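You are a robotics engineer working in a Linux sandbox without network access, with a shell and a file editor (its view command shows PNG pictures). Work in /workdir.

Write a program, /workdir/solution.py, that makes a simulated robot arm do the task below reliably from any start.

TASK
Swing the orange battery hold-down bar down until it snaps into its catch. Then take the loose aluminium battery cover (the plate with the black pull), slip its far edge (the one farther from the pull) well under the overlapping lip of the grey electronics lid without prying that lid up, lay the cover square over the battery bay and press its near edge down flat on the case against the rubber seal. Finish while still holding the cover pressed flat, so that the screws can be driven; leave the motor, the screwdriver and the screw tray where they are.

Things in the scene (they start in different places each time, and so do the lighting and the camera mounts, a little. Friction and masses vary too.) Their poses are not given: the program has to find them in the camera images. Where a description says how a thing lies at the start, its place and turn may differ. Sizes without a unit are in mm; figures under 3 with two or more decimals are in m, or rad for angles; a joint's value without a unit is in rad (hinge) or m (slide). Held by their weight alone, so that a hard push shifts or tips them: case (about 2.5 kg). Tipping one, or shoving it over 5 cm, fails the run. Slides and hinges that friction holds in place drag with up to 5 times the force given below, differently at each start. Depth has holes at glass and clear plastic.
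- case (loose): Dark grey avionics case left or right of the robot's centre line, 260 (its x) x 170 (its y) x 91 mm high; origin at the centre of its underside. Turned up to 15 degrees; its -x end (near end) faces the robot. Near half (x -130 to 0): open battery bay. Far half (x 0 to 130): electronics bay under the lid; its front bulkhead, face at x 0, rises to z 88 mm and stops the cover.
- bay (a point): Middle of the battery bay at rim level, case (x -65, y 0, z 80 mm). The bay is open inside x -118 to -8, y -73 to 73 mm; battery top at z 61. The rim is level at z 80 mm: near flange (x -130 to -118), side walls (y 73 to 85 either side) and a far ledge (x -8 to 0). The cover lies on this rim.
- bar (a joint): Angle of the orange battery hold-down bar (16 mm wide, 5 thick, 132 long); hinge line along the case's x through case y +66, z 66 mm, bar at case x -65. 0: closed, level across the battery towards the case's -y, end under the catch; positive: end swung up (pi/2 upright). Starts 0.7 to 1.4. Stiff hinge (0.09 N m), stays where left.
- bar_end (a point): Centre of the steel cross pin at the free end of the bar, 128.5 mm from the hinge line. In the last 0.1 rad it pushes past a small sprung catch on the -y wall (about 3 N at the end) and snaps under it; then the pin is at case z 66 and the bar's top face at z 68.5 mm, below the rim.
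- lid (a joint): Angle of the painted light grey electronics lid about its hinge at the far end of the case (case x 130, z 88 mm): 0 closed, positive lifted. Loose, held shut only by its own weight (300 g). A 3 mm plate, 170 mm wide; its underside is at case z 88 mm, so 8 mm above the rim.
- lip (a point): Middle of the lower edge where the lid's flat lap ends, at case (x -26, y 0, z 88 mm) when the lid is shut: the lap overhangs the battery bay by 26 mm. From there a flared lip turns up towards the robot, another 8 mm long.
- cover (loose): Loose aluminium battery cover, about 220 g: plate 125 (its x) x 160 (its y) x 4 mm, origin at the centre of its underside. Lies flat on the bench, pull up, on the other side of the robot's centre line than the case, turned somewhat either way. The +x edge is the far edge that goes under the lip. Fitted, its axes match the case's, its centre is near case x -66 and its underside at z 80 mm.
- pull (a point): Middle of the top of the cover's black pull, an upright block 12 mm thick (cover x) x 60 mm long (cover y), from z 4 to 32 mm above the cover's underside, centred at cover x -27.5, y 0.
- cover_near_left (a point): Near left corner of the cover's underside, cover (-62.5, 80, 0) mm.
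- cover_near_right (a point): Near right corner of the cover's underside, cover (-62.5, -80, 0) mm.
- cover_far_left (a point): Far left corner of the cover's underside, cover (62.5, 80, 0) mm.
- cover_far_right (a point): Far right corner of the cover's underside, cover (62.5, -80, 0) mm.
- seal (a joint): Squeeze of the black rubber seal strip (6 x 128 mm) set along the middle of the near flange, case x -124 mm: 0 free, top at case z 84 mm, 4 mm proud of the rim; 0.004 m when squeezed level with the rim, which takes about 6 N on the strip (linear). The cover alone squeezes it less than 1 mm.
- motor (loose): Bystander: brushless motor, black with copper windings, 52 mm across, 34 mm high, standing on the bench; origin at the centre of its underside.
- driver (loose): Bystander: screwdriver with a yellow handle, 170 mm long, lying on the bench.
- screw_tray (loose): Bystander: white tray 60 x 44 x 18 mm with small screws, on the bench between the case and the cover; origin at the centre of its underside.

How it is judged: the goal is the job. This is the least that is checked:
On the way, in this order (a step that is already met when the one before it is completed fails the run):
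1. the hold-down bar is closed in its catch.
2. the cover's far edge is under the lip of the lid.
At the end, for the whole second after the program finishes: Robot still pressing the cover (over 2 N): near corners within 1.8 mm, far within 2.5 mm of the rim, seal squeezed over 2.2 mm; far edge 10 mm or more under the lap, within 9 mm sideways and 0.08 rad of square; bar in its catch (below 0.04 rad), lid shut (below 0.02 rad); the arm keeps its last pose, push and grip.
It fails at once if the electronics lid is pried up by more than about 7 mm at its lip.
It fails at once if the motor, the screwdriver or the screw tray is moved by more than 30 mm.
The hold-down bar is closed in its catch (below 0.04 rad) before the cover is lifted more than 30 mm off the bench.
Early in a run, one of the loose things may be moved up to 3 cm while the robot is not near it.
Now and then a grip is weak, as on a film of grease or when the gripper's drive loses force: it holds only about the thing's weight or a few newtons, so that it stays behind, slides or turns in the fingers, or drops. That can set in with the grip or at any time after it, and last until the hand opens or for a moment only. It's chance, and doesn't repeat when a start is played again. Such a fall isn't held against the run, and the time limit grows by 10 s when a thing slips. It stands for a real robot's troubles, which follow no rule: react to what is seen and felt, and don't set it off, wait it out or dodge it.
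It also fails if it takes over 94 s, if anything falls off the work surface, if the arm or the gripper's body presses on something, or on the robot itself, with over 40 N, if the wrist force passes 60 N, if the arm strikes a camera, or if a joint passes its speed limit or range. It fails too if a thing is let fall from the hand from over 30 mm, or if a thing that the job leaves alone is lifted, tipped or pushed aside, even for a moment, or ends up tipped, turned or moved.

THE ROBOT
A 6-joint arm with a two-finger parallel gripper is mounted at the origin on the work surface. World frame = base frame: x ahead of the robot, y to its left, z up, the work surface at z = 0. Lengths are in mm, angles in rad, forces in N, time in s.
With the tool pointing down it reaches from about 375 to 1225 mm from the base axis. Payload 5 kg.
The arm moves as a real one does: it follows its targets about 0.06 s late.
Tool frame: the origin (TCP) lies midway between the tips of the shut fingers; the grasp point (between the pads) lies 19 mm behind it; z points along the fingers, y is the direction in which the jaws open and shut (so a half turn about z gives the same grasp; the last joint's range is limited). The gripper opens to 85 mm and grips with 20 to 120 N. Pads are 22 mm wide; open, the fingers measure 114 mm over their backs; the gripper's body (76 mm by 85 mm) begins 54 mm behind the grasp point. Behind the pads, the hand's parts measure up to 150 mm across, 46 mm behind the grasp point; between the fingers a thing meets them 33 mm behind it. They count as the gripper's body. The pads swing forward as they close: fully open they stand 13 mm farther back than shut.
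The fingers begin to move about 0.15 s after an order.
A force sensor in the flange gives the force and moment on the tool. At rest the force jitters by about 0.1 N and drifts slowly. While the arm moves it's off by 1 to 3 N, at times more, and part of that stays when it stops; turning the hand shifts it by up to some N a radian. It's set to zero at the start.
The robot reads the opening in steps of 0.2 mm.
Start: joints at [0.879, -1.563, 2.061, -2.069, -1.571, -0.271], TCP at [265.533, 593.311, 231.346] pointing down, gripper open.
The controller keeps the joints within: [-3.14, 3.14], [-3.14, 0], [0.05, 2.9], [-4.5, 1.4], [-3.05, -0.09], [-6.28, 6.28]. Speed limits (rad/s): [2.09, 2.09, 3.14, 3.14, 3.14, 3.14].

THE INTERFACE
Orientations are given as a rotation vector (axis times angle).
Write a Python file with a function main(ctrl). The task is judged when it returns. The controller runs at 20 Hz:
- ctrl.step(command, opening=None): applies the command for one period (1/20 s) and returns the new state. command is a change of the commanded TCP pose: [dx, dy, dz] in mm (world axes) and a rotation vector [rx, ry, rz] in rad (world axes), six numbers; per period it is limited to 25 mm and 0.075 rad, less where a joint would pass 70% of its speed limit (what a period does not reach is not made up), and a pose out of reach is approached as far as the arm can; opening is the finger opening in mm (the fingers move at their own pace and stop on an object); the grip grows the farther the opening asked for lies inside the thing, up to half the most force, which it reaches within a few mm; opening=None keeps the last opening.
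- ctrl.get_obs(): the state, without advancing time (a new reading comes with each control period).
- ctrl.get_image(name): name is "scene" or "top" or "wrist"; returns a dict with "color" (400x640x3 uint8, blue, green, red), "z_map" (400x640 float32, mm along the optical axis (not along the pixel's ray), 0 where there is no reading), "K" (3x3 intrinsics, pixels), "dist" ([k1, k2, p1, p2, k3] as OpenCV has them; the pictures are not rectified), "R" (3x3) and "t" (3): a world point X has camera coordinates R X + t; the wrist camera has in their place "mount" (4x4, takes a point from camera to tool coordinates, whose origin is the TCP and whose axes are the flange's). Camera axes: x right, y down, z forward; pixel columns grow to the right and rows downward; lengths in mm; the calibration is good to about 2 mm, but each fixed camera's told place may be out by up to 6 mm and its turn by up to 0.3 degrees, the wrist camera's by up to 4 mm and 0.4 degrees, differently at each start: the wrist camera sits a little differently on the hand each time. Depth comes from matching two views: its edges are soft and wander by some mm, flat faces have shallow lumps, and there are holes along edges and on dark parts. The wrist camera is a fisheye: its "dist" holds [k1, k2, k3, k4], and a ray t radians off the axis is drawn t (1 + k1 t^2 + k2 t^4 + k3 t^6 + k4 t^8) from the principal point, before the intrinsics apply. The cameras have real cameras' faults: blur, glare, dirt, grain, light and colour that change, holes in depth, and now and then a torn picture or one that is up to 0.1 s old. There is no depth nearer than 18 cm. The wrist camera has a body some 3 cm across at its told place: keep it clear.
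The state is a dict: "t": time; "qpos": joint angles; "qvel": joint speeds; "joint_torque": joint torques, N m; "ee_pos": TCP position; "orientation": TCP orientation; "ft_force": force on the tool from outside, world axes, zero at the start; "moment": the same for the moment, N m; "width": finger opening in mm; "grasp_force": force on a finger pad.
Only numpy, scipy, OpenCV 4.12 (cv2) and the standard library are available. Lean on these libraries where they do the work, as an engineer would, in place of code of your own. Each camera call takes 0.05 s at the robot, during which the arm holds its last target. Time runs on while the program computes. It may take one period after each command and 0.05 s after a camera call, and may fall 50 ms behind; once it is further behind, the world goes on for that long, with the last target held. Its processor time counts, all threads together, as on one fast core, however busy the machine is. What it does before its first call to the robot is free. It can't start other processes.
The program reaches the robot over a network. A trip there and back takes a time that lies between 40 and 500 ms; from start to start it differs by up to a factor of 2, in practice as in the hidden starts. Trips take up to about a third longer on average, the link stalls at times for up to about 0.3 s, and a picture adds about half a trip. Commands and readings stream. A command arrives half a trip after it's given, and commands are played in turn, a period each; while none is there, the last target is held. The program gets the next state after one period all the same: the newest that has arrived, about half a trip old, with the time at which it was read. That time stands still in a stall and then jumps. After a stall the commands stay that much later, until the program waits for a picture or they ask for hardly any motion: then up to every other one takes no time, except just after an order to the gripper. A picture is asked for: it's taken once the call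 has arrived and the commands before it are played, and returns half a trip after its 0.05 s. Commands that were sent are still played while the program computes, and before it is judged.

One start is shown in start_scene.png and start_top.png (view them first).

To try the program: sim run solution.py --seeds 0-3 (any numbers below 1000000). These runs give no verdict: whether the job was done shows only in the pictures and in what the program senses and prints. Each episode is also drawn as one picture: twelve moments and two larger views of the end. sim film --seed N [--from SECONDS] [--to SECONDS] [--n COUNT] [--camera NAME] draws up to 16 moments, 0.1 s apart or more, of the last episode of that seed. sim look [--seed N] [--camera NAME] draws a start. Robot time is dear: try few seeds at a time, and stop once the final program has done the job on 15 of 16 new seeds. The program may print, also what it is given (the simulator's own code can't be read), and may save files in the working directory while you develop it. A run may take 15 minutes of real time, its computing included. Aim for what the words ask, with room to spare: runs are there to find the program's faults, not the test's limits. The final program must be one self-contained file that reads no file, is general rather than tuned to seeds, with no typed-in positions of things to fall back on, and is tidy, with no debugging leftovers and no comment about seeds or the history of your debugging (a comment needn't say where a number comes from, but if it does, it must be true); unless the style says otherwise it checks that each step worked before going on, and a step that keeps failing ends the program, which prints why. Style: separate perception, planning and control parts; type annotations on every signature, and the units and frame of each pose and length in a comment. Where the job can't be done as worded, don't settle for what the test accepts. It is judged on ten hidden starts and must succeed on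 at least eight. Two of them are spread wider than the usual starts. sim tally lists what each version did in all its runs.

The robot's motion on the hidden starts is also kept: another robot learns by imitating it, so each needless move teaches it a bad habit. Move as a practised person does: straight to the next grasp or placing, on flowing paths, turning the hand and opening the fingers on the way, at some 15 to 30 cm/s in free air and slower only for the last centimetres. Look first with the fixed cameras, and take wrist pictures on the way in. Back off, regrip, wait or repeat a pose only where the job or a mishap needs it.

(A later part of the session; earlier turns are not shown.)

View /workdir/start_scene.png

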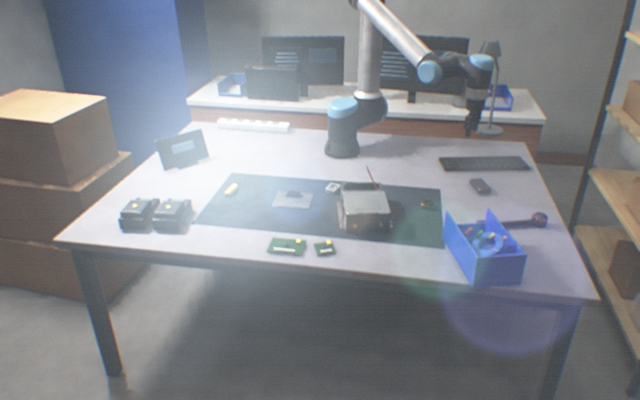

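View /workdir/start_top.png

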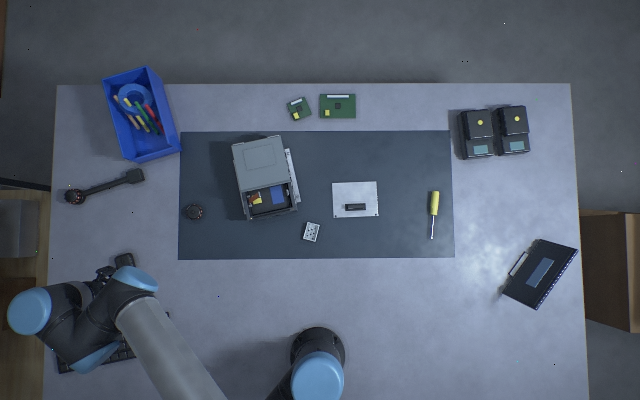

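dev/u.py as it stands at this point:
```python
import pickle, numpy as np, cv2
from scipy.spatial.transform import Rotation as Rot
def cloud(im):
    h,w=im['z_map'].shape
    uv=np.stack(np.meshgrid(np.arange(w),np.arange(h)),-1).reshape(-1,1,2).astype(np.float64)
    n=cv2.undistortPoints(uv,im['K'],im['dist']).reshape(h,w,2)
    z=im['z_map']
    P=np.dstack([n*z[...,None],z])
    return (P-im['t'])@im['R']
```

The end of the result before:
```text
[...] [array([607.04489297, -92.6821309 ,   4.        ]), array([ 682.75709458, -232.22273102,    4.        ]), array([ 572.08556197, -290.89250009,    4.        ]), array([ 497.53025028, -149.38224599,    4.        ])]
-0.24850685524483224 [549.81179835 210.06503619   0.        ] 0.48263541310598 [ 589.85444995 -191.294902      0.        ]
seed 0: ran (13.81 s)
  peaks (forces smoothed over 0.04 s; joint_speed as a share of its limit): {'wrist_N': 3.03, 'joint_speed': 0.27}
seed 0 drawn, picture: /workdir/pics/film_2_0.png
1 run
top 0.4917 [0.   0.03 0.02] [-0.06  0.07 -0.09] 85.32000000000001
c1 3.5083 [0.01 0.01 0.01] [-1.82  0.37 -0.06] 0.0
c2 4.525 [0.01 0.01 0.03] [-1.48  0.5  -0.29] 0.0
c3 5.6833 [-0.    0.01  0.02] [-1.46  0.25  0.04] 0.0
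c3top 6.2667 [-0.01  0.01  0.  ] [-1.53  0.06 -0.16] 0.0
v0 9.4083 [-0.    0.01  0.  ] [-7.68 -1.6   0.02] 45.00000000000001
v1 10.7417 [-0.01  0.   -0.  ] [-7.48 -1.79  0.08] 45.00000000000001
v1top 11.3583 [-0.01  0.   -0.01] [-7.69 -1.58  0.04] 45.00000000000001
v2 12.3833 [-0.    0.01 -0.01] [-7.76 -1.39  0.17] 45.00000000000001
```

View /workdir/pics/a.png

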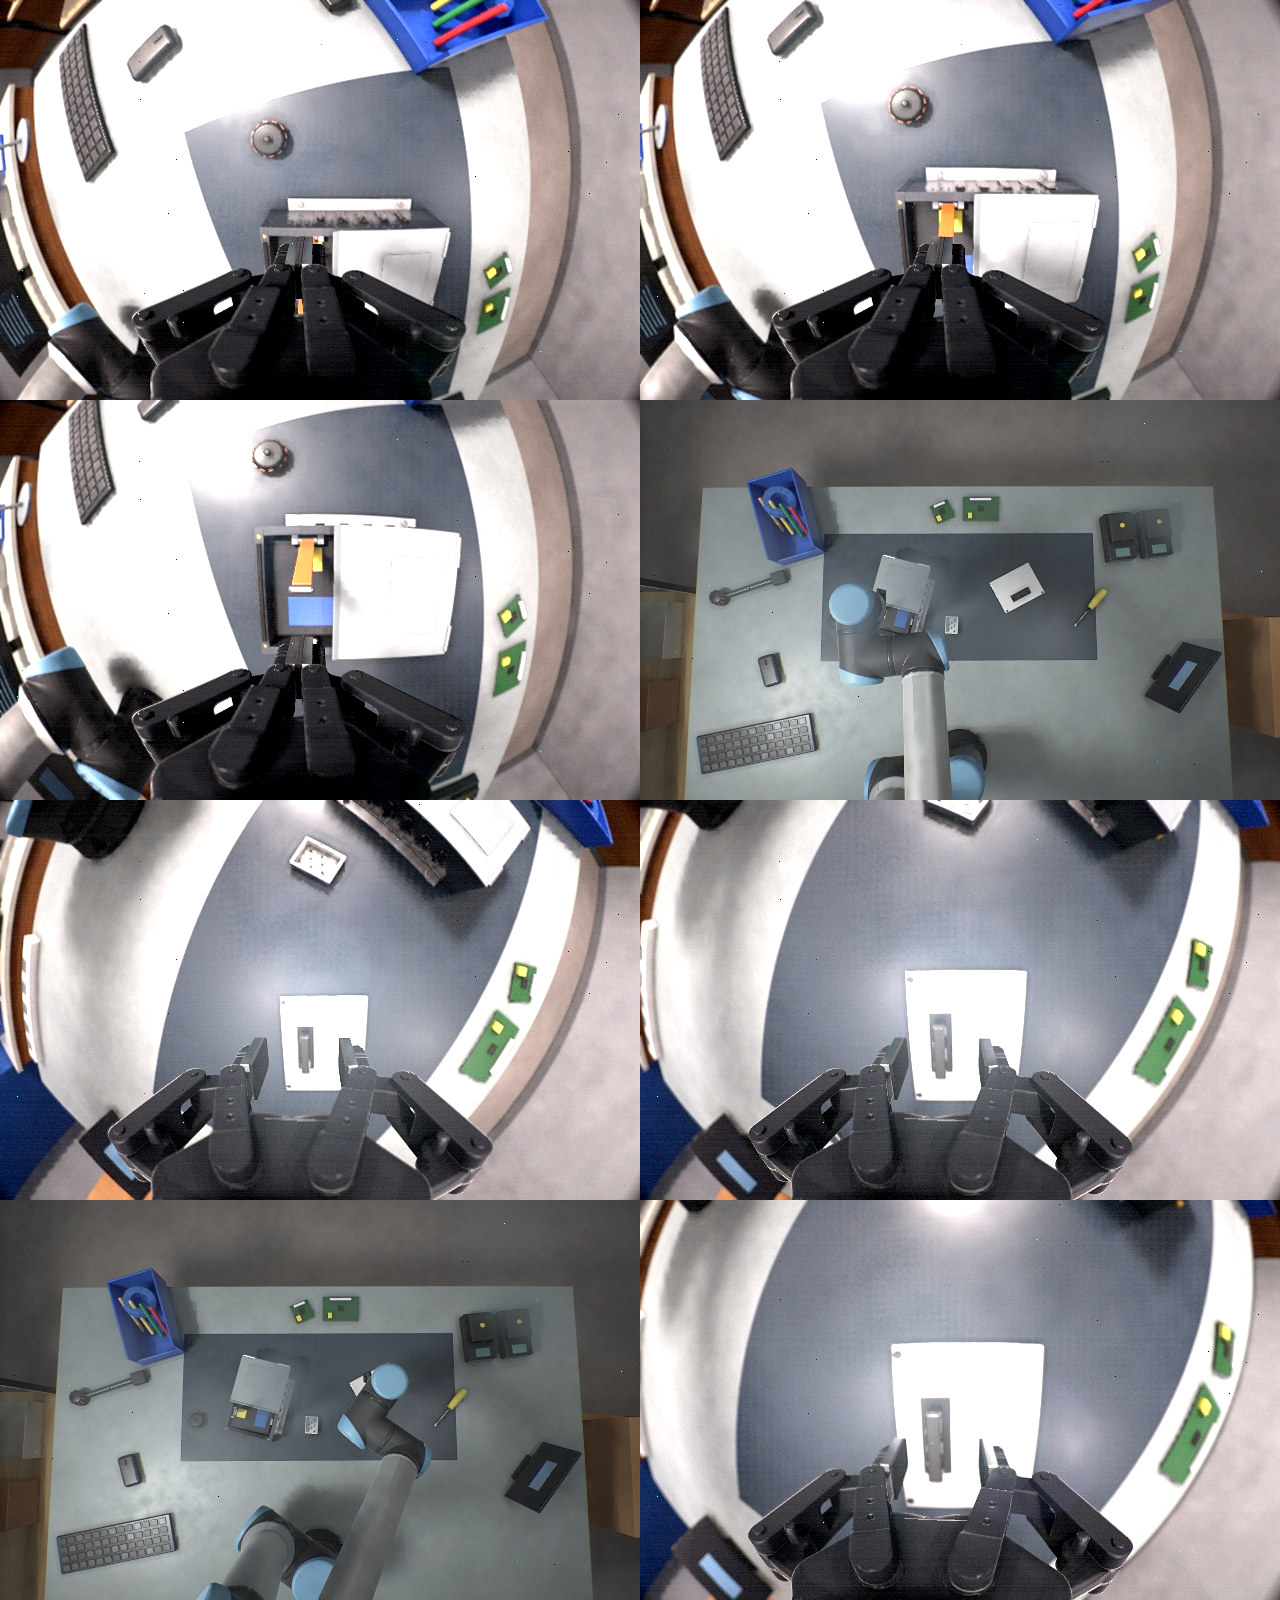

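```bash
cd /workdir; cat >> dev/u.py <<'E'
def wcam(im,p,R):
    M=im['mount'];Rw=R@M[:3,:3];c=p+R@M[:3,3];return Rw.T,-Rw.T@c
def wproj(im,p,R,X):
    Rc,t=wcam(im,p,R);P=np.asarray(X,float)@Rc.T+t
    return cv2.fisheye.projectPoints(P.reshape(-1,1,3),np.zeros(3),np.zeros(3),im['K'],im['dist'])[0].reshape(-1,2)
def wcloud(im,p,R):
    h,w=im['z_map'].shape
    uv=np.stack(np.meshgrid(np.arange(w),np.arange(h)),-1).reshape(-1,1,2).astype(np.float64)
    n=cv2.fisheye.undistortPoints(uv,im['K'],im['dist']).reshape(h,w,2);z=im['z_map']
    Rc,t=wcam(im,p,R);return (np.dstack([n*z[...,None],z])-t)@Rc
def box(x0,x1,y0,y1,z):
    c=np.array([[x0,y0,z],[x1,y0,z],[x1,y1,z],[x0,y1,z],[x0,y0,z]],float)
    return np.vstack([np.linspace(c[i],c[i+1],20) for i in range(4)])
E
python3 - <<'E'
import sys; sys.path.insert(0,'dev')
from u import *
log,pics=pickle.load(open('data/ex1.pkl','rb'))
P={p[0]:p[1:] for p in pics}
def show(tag,yaw,o,bx,s,k):
    im,p,R,_=P[tag];Rz=Rot.from_euler('z',yaw).as_matrix()
    I=cv2.resize(im['color'],None,fx=k,fy=k,interpolation=cv2.INTER_CUBIC)
    for b in bx:
        for q in wproj(im,p,R,box(*b)@Rz.T+o): cv2.circle(I,tuple(np.round((q+.5)*k-.5).astype(int)),1,(0,0,255),-1)
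    z=wcloud(im,p,R)[...,2];v=cv2.applyColorMap(np.clip((z+10)*1.3,0,255).astype(np.uint8),cv2.COLORMAP_TURBO); v[im['z_map']==0]=0
    v=cv2.resize(v,None,fx=k,fy=k,interpolation=cv2.INTER_NEAREST)
    s=np.s_[s[0]*k:s[1]*k,s[2]*k:s[3]*k]
    return np.hstack([I[s],v[s]])
a=show('c3',-.2485,[549.8,210.07,0],[(-26,130,-85,85,91),(-130,0,-85,85,80),(-118,-8,-73,73,80)],(90,290,230,480),4)
b=show('v1',.4826,[589.85,-191.29,0],[(-62.5,62.5,-80,80,4),(-33.5,-21.5,-30,30,32)],(140,320,200,450),4)
cv2.imwrite('pics/a.png',np.vstack([a,b]))
E
```

View /workdir/pics/a.png

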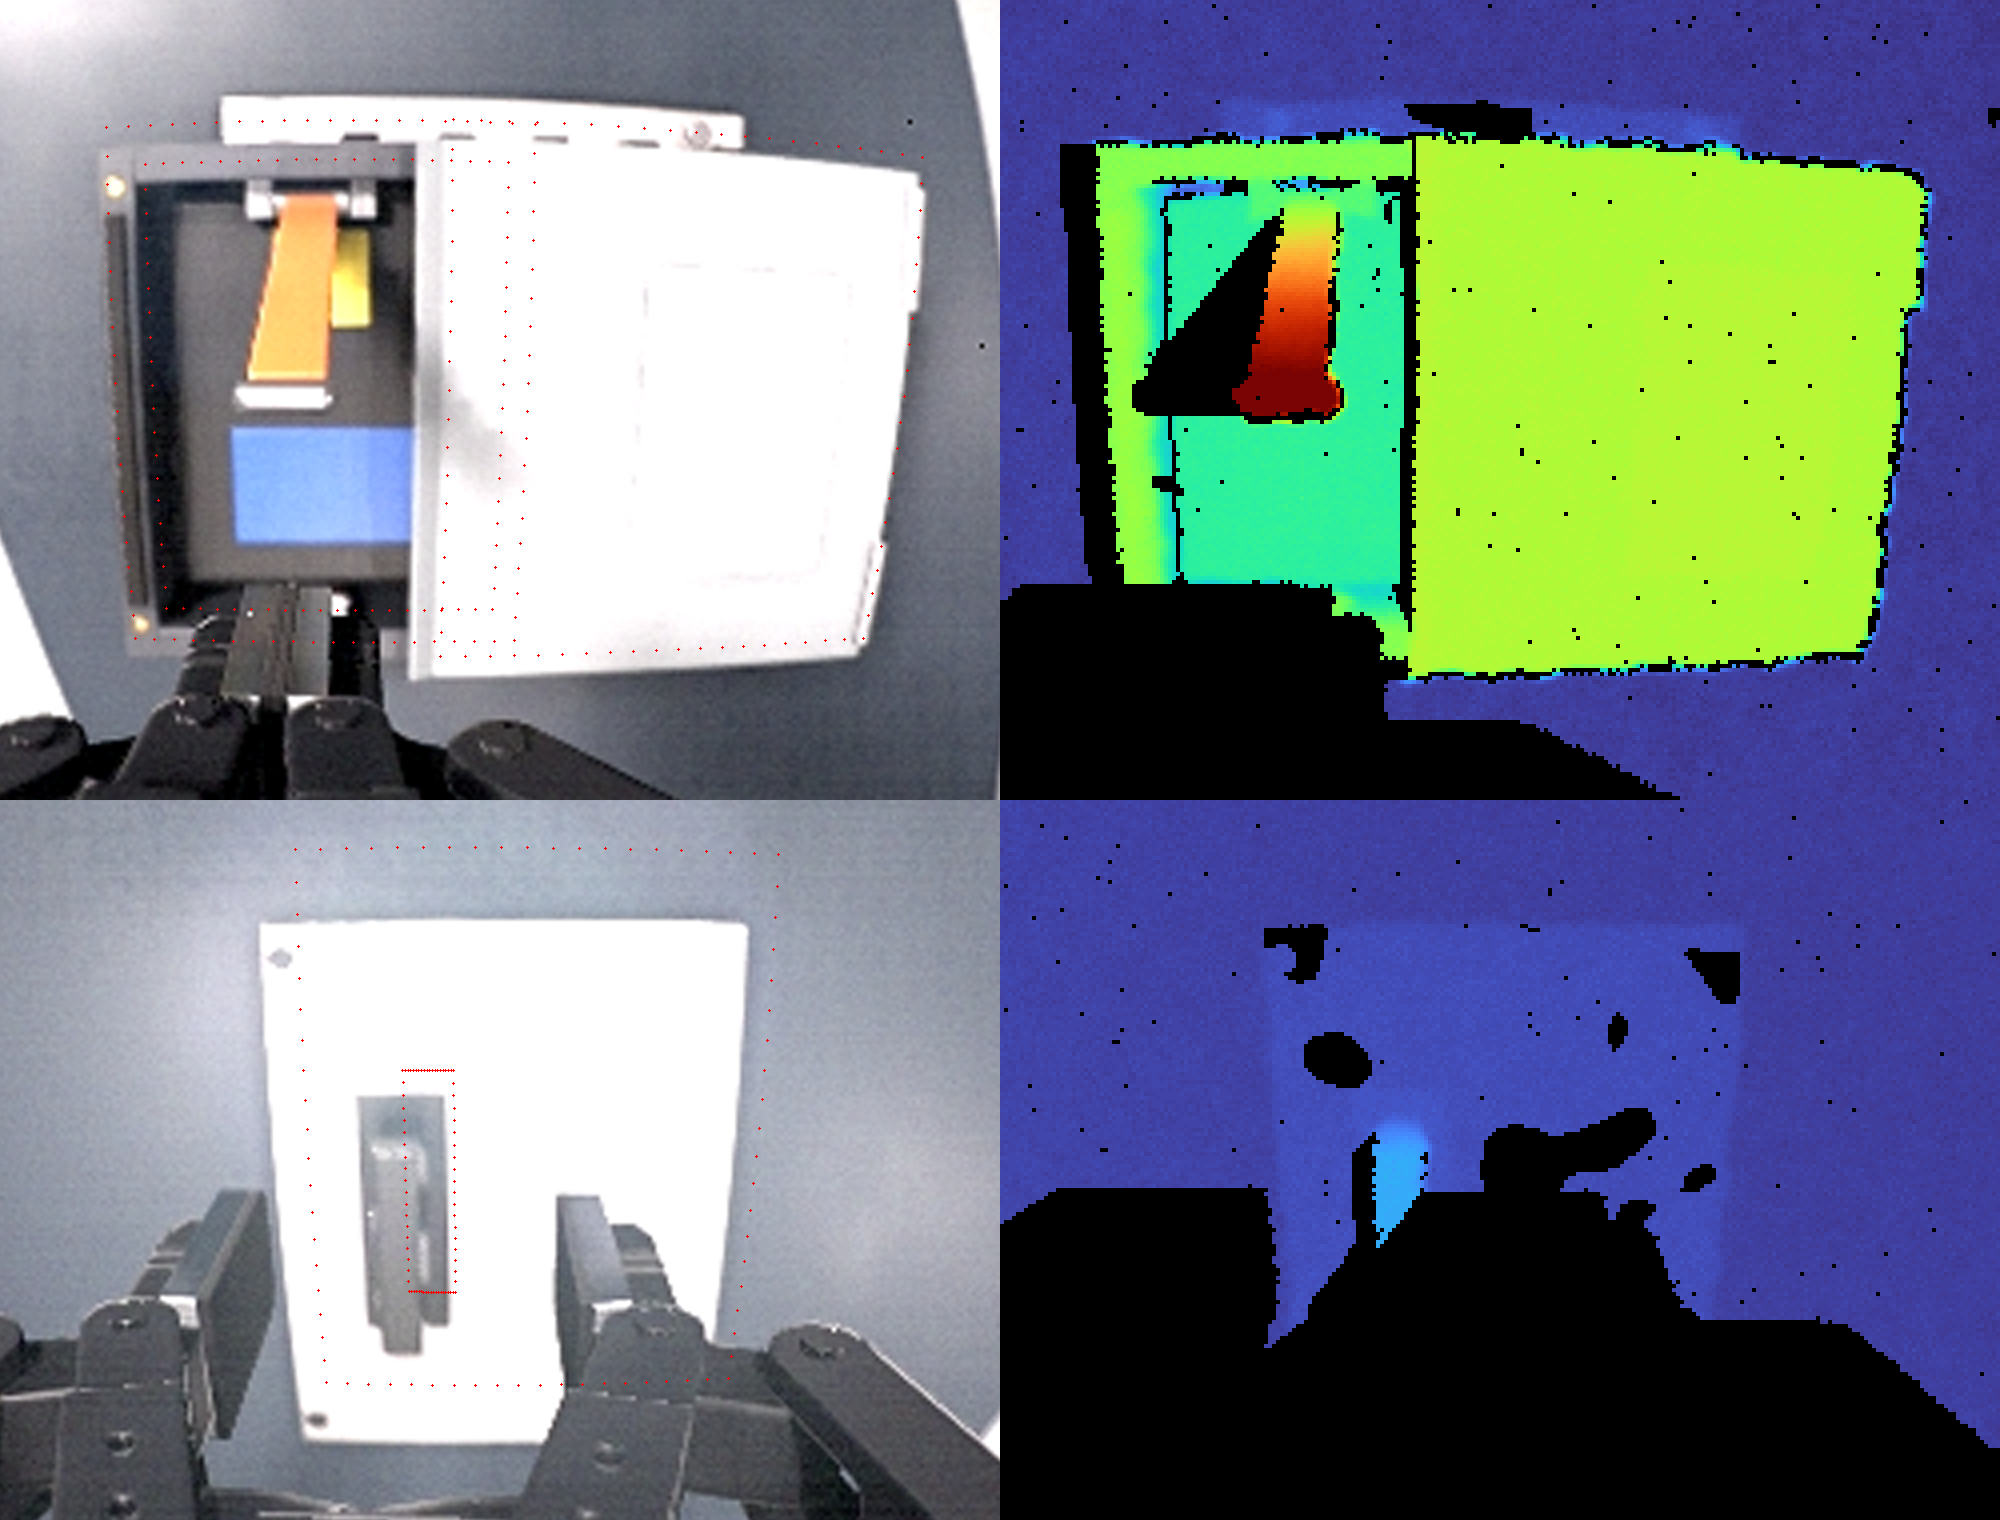

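```bash
cd /workdir; cat > dev/p1_head.py <<'E'
"""Close the battery hold-down bar, then fit the battery cover and hold it pressed flat.

Units: mm, rad, N, s. A pose is a 4x4 matrix that takes points of the named thing to the
world (robot base) frame, unless its comment names another frame.
"""
from __future__ import annotations

from dataclasses import dataclass
from typing import Any, Callable, Optional, Sequence

import cv2
import numpy as np
from scipy.optimize import least_squares
from scipy.spatial.transform import Rotation

Array = np.ndarray

# ======================================================================================
# Geometry
# ======================================================================================

# Case frame, mm.
RIM_Z = 80.0
LID_TOP_Z = 91.0
LIP_EDGE_X, LIP_EDGE_Z = -33.0, 95.0  # free edge of the flared lip
BAR_X, BAR_HINGE_Y, BAR_HINGE_Z = -65.0, 66.0, 66.0
BAR_HALF_THICKNESS = 2.5
FITTED_COVER_X = -66.0  # centre of the fitted cover

# Cover frame, mm.
COVER_HALF_X, COVER_HALF_Y, COVER_TOP_Z = 62.5, 80.0, 4.0
PULL_X, PULL_THICKNESS = -27.5, 12.0

# Tool frame, mm.
PAD_HALF_WIDTH = 11.0


class StepFailed(Exception):
    """A step of the job cannot be completed; the message says why."""


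def make_pose(position: Sequence[float] = (0, 0, 0), turn: Sequence[float] = (0, 0, 0)) -> Array:
    """Pose from a position (mm) and a rotation vector (rad), both in the parent frame."""
    pose = np.eye(4)
    pose[:3, :3] = Rotation.from_rotvec(np.array(turn, float)).as_matrix()
    pose[:3, 3] = position
    return pose


def transform(pose: Array, points: Array) -> Array:
    """Points (..., 3; mm) of the pose's own frame, in its parent frame."""
    return points @ pose[:3, :3].T + pose[:3, 3]


def inverse(pose: Array) -> Array:
    return np.linalg.inv(pose)


def turn_of(pose: Array) -> Array:
    """Rotation vector (rad) of a pose, in its parent frame."""
    return Rotation.from_matrix(pose[:3, :3]).as_rotvec()


def levelled(pose: Array, height: float = 0.0) -> Array:
    """The same place and heading, upright at the given world height (mm)."""
    heading = np.arctan2(pose[1, 0], pose[0, 0])
    return make_pose((pose[0, 3], pose[1, 3], height), (0, 0, heading))


E
cat > dev/p2_perc.py <<'E'
# ======================================================================================
# Perception
# ======================================================================================


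class View:
    """One colour and depth picture, placed in the world."""

    def __init__(self, image: dict[str, Any], tool: Array, opening: float) -> None:
        """tool: TCP pose, and opening: finger opening (mm), when the picture was taken."""
        self.grey = image["color"].astype(np.float32).mean(axis=2)
        self.depth = image["z_map"]  # mm along the optical axis
        self.intrinsics = np.asarray(image["K"], float)
        self.distortion = np.asarray(image["dist"], float)
        self.on_wrist = "mount" in image
        self.clear = np.ones(self.grey.shape, np.uint8)  # 0 where something hides the scene
        if self.on_wrist:
            self.camera = tool @ image["mount"]  # camera pose
            self.hide_hand(tool, opening)
        else:
            world_in_camera = make_pose(image["t"])
            world_in_camera[:3, :3] = image["R"]
            self.camera = inverse(world_in_camera)

    def project(self, points: Array) -> Array:
        """Pixels (..., 2) of world points (..., 3; mm); points behind the camera fall outside."""
        local = transform(inverse(self.camera), points).reshape(-1, 1, 3)
        behind = local[:, 0, 2] < 1.0
        local[behind] = (0, 0, 1)
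        if self.on_wrist:
            pixels = cv2.fisheye.distortPoints(
                local[..., :2] / local[..., 2:], self.intrinsics, self.distortion)
        else:
            pixels = cv2.projectPoints(
                local, np.zeros(3), np.zeros(3), self.intrinsics, self.distortion)[0]
        pixels[behind] = -1000.0
        return pixels.reshape(*points.shape[:-1], 2)

    def cloud(self, stride: int = 2) -> Array:
        """World points (n, 3; mm) of every stride-th pixel that has a depth."""
        rows, columns = np.nonzero(self.depth[::stride, ::stride] > 0)
        pixels = stride * np.stack([columns, rows], axis=1).astype(float)[:, None]
        undistort = cv2.fisheye.undistortPoints if self.on_wrist else cv2.undistortPoints
        rays = undistort(pixels, self.intrinsics, self.distortion)[:, 0]
        depth = self.depth[stride * rows, stride * columns][:, None]
        return transform(self.camera, np.hstack([rays * depth, depth]))

    def hide_box(self, frame: Array, low: Sequence[float], high: Sequence[float]) -> None:
        """Ignore the pixels behind a box, given by two corners (mm) in `frame`."""
        axes = [np.linspace(a, b, 4) for a, b in zip(low, high)]
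        points = transform(frame, np.stack(np.meshgrid(*axes), axis=-1).reshape(-1, 3))
        hull = cv2.convexHull(self.project(points).astype(np.int32))
        cv2.fillConvexPoly(self.clear, hull, 0)

    def hide_hand(self, tool: Array, opening: float) -> None:
        """Ignore the pixels behind the pads, the finger links and the body (tool frame, mm)."""
        jaw = opening / 2
        for side in (-1, 1):
            self.hide_box(tool, (-15, side * (jaw - 4), -45), (15, side * (jaw + 19), 3))
            self.hide_box(tool, (-22, side * (jaw - 4), -90), (22, side * (jaw + 32), -38))
            self.hide_box(tool, (-17, side * jaw, -100), (17, side * 75, -52))
        self.hide_box(tool, (-42, -48, -125), (42, 48, -82))


def sample(picture: Array, pixels: Array) -> Array:
    """Interpolated values of a picture at pixels (rows, columns, 2); 0 outside it."""
    return cv2.remap(picture, pixels.astype(np.float32), None, cv2.INTER_LINEAR)


@dataclass(frozen=True)
class Outline:
    """Points along the edges of a bright face, in the frame of the thing that has it."""

    points: Array  # (n, 3), mm
    inward: Array  # (n, 3), unit vectors across the edge, towards its bright side
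    along: Array  # (n, 3), unit vectors along the edge
    side: Array  # (n,), number of the edge that a point is on

    @staticmethod
    def of(edges: Sequence[tuple[Sequence[float], Sequence[float]]]) -> Outline:
        """From the two ends (mm) of each edge; seen from above, its left is the bright side."""
        points, along, side = [], [], []
        for number, (start, end) in enumerate(np.array(edges, float)):
            length = np.linalg.norm(end - start)
            shares = np.arange(3.0, length - 2.0, 3.0) / length
            points += [start + share * (end - start) for share in shares]
            along += [(end - start) / length] * len(shares)
            side += [number] * len(shares)
        return Outline(np.array(points), np.cross((0, 0, 1), along), np.array(along), np.array(side))


def rectangle(x0: float, x1: float, y0: float, y1: float, z: float) -> list[tuple[tuple, tuple]]:
    """Edges (mm) of a level rectangle, anticlockwise if x0 < x1 and y0 < y1."""
    corners = [(x0, y0, z), (x1, y0, z), (x1, y1, z), (x0, y1, z)]
    return list(zip(corners, corners[1:] + corners[:1]))


PLATE_EDGES = rectangle(-COVER_HALF_X, COVER_HALF_X, -COVER_HALF_Y, COVER_HALF_Y, COVER_TOP_Z)
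PULL_FOOT_EDGES = rectangle(PULL_X + 11, PULL_X - 11, -33, 33, COVER_TOP_Z)
PLATE = Outline.of(PLATE_EDGES)
PLATE_AND_PULL = Outline.of(PLATE_EDGES + PULL_FOOT_EDGES)
LID = Outline.of(rectangle(-26, 130, -85, 85, LID_TOP_Z)[:3]
                 + [((LIP_EDGE_X, 85, LIP_EDGE_Z), (LIP_EDGE_X, -85, LIP_EDGE_Z))])


@dataclass(frozen=True)
class Match:
    pose: Array
    score: float  # how much of the model the picture bears out, 0 to 1


def plane_pixels(view: View, frame: Array, height: float, reach: float, cell: float) -> Array:
    """Pixels of a square grid (half width `reach`, spacing `cell`, mm) at z = height in `frame`."""
    count = 2 * int(reach / cell) + 1
    knots = cv2.resize(np.arange(count, dtype=np.float32)[None], (count // 4, 1))[0]
    x, y = np.meshgrid(*[(knots - count // 2) * cell] * 2)
    pixels = view.project(transform(frame, np.dstack([x, y, np.full_like(x, height)])))
    return cv2.resize(pixels, (count, count))


def best_placing(frame: Array, cell: float, margin: float, headings: Array,
                 scores_at: Callable[[float], Array]) -> Match:
    """Best pose on a grid (spacing `cell`, mm) about `frame`, `margin` mm clear of its border."""
    best = Match(frame, -np.inf)
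    border = int(margin / cell)
    for heading in headings:
        scores = scores_at(heading)[border:-border, border:-border]
        _, score, _, peak = cv2.minMaxLoc(scores)
        if score > best.score:
            x, y = (np.array(peak) - len(scores) // 2) * cell
            best = Match(frame @ make_pose((x, y, 0), (0, 0, heading)), score)
    return best


def stencil(points: Array, weights: Array, cell: float, margin: float) -> Array:
    """Filter kernel (spacing `cell`, half width `margin`, mm) with weights at points (mm)."""
    half = int(margin / cell)
    kernel = np.zeros((2 * half + 1, 2 * half + 1), np.float32)
    index = np.rint(points[:, :2] / cell).astype(int) + half
    np.add.at(kernel, (index[:, 1], index[:, 0]), weights)
    return kernel


def search_outline(view: View, outline: Outline, guess: Array, reach: float, swing: float,
                   cell: float) -> Match:
    """Slide (by `reach`, mm) and turn (by `swing`, rad) an outline in its plane about a guess."""
    centre = (outline.points.min(axis=0) + outline.points.max(axis=0)) / 2
    points = outline.points - centre
    margin = np.linalg.norm(points, axis=1).max() + cell
    frame = guess @ make_pose(centre)
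    pixels = plane_pixels(view, frame, outline.points[0, 2] - centre[2], reach + margin, cell)
    flat = cv2.GaussianBlur(sample(view.grey, pixels), (0, 0), 1.0)
    clear = cv2.erode(sample(view.clear, pixels), np.ones((3, 3)))
    slope_x, slope_y = (cv2.Sobel(flat, cv2.CV_32F, *axis) / 8 for axis in ((1, 0), (0, 1)))
    scale = clear / (np.hypot(slope_x, slope_y) + 6.0)
    slope_x, slope_y = slope_x * scale, slope_y * scale

    def scores_at(heading: float) -> Array:
        turn = make_pose(turn=(0, 0, heading))
        turned, inward = transform(turn, points), transform(turn, outline.inward) / len(points)
        return (cv2.filter2D(slope_x, -1, stencil(turned, inward[:, 0], cell, margin))
                + cv2.filter2D(slope_y, -1, stencil(turned, inward[:, 1], cell, margin)))

    headings = np.linspace(-swing, swing, 2 * int(np.ceil(swing * margin / cell / 2.5)) + 1)
    best = best_placing(frame, cell, margin, headings, scores_at)
    return Match(best.pose @ make_pose(-centre), best.score)


def find_edges(view: View, outline: Outline, pose: Array,
               span: int) -> tuple[Array, Array, Array, Array]:
    """Look up to `span` pixels across each point of the outline for its edge.

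    Returns the edge pixels, the unit normals there, which were found and which were in sight.
    """
    pixels = view.project(transform(pose, outline.points))
    along = view.project(transform(pose, outline.points + outline.along)) - pixels
    inward = view.project(transform(pose, outline.points + outline.inward)) - pixels
    along /= np.linalg.norm(along, axis=1, keepdims=True) + 1e-9
    normals = along[:, ::-1] * (1, -1)
    normals *= np.sign(np.sum(normals * inward, axis=1, keepdims=True))
    offsets = np.arange(-span - 1.0, span + 1.1, 0.5)
    tracks = pixels[:, None] + offsets[:, None] * normals[:, None]
    profiles = sum(sample(view.grey, tracks + k * along[:, None]) for k in (-1, 0, 1)) / 3
    slopes = cv2.GaussianBlur(profiles[:, 2:] - profiles[:, :-2], (5, 1), 1.0)
    peak = slopes[:, 1:-1].argmax(axis=1) + 1
    before, top, after = (slopes[np.arange(len(peak)), peak + k] for k in (-1, 0, 1))
    shift = offsets[peak + 1] + 0.25 * (after - before) / np.maximum(2 * top - before - after, 1e-3)
    in_sight = sample(view.clear, tracks).min(axis=1) > 0
    found = in_sight & (top > 5.0) & (top >= np.maximum(before, after))
    return pixels + shift[:, None] * normals, normals, found, in_sight


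def fit_outline(view: View, outline: Outline, guess: Array, doubt: Sequence[float]) -> Match:
    """Fit an outline to the picture's edges.

    doubt: how far the guess may be out along (mm) and about (rad) the thing's own axes.
    """
    centre = outline.points.mean(axis=0)
    change = np.zeros(6)  # in units of the doubt

    def pose_after(change: Array) -> Array:
        step = change * doubt
        return guess @ make_pose(centre + step[:3], step[3:]) @ make_pose(-centre)

    def misses(change: Array) -> Array:
        pixels = view.project(transform(pose_after(change), outline.points[found]))
        return np.sum((pixels - edges[found]) * normals[found], axis=1)

    for span in (6, 3, 2):
        edges, normals, found, in_sight = find_edges(view, outline, pose_after(change), span)
        if found.sum() < 25:
            return Match(guess, 0.0)
        change = least_squares(lambda c: np.r_[misses(c), c], change, loss="cauchy",
                               f_scale=span / 3, max_nfev=8, x_scale="jac").x
    close = np.abs(misses(change)) < 1.0
    sides_seen = np.sum(np.bincount(outline.side[found][close], minlength=1) >= 6)
    return Match(pose_after(change), close.sum() / in_sight.sum() if sides_seen >= 3 else 0.0)
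E
cat > dev/t1.py <<'E'
import sys,time; sys.path.insert(0,'dev')
from u import *
exec(open('dev/p1_head.py').read().replace('from __future__ import annotations','')+open('dev/p2_perc.py').read().replace('-> Outline','-> "Outline"'))
np.set_printoptions(precision=3,suppress=True,linewidth=200)
log,pics=pickle.load(open('data/ex1.pkl','rb'))
P={p[0]:p[1:] for p in pics}
def mk(tag):
    im,p,R,o=P[tag];T=np.eye(4);T[:3,:3]=R;T[:3,3]=p;return View(im,T,o['width']),im
out=[]
for tag in ['c1','c2','c3','v0','v1','v2']:
    v,im=mk(tag)
    if tag[0]=='c': g=make_pose([549.8,210.07,0],[0,0,-.2485]);O=O2=LID
    else: g=make_pose([589.85,-191.29,0],[0,0,.4826]);O=PLATE_AND_PULL;O2=PLATE
    t=time.process_time();m=search_outline(v,O,g,45,.2,2.5);t1=time.process_time();f=fit_outline(v,O2,m.pose,[10,10,3,.006,.006,.1]);t2=time.process_time()
    print(tag,m.pose[:3,3],turn_of(m.pose),round(m.score,2),f.pose[:3,3],turn_of(f.pose),round(f.score,2),round(t1-t,3),round(t2-t1,3))
    I=im['color'].copy();I[v.clear==0]=I[v.clear==0]//2+np.array([0,60,0],np.uint8)
    I=cv2.resize(I,None,fx=3,fy=3,interpolation=cv2.INTER_CUBIC)
    for q in v.project(transform(f.pose,O.points)): cv2.circle(I,tuple(np.round((q+.5)*3-.5).astype(int)),1,(0,0,255),-1)
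    out.append(I[330:1050,450:1450])
    if tag=='c3':
        X=transform(inverse(levelled(f.pose)),v.cloud(1))
        k=(abs(X[:,1])<60)
        for x in list(range(-134,-110,2))+list(range(-40,-18,1))+[0,50,100]:
            s=X[k&(abs(X[:,0]-x)<.7)&(X[:,2]>50)&(X[:,2]<105)]
            if len(s): print(x,len(s),np.median(s[:,2]).round(1),end=' | ')
        print()
cv2.imwrite('pics/a.png',np.vstack([np.hstack(out[i:i+2]) for i in range(0,6,2)]))
E
python3 dev/t1.py
```

View /workdir/pics/a.png

```text
c1 [551.608 207.032   0.   ] [ 0.     0.    -0.249] 0.22 [551.608 207.032   0.   ] [ 0.     0.    -0.249] 0.0 0.035 0.001
c2 [548.57  205.224   0.   ] [ 0.     0.    -0.249] 0.34 [544.97  207.951   9.28 ] [ 0.001 -0.    -0.249] 0.91 0.03 0.02
c3 [548.647 215.443  -0.   ] [ 0.     0.    -0.298] 0.48 [547.221 216.864   5.367] [ 0.001 -0.    -0.251] 0.69 0.03 0.019
-128 51 82.3 | -126 76 83.8 | -124 90 85.2 | -122 111 85.5 | -120 128 84.3 | -118 173 81.1 | -116 224 68.9 | -114 2 58.5 | -112 15 58.4 | -40 81 62.6 | -39 85 62.6 | -38 95 62.6 | -37 91 62.7 | -36 86 62.8 | -35 57 62.5 | -34 9 61.7 | -33 2 96.0 | -32 56 95.0 | -31 108 95.0 | -30 111 95.0 | -29 117 94.6 | -28 114 94.1 | -27 108 93.5 | -26 104 93.0 | -25 107 93.0 | -24 107 92.6 | -23 112 92.6 | -22 115 92.4 | -21 117 92.4 | -20 111 92.4 | -19 108 92.3 | 0 107 92.7 | 50 96 93.8 | 100 86 93.9 | 
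v0 [ 590.274 -213.647    0.   ] [0.    0.    0.483] 0.23 [ 590.055 -210.288    7.463] [-0.     0.     0.497] 1.0 0.097 0.079
v1 [ 589.114 -211.432    0.   ] [0.    0.    0.483] 0.3 [ 590.546 -210.858    5.597] [-0.    -0.     0.489] 1.0 0.028 0.015
v2 [ 591.328 -210.272   -0.   ] [0.    0.    0.533] 0.35 [ 590.791 -211.023    4.653] [-0.001 -0.     0.488] 1.0 0.025 0.016
```

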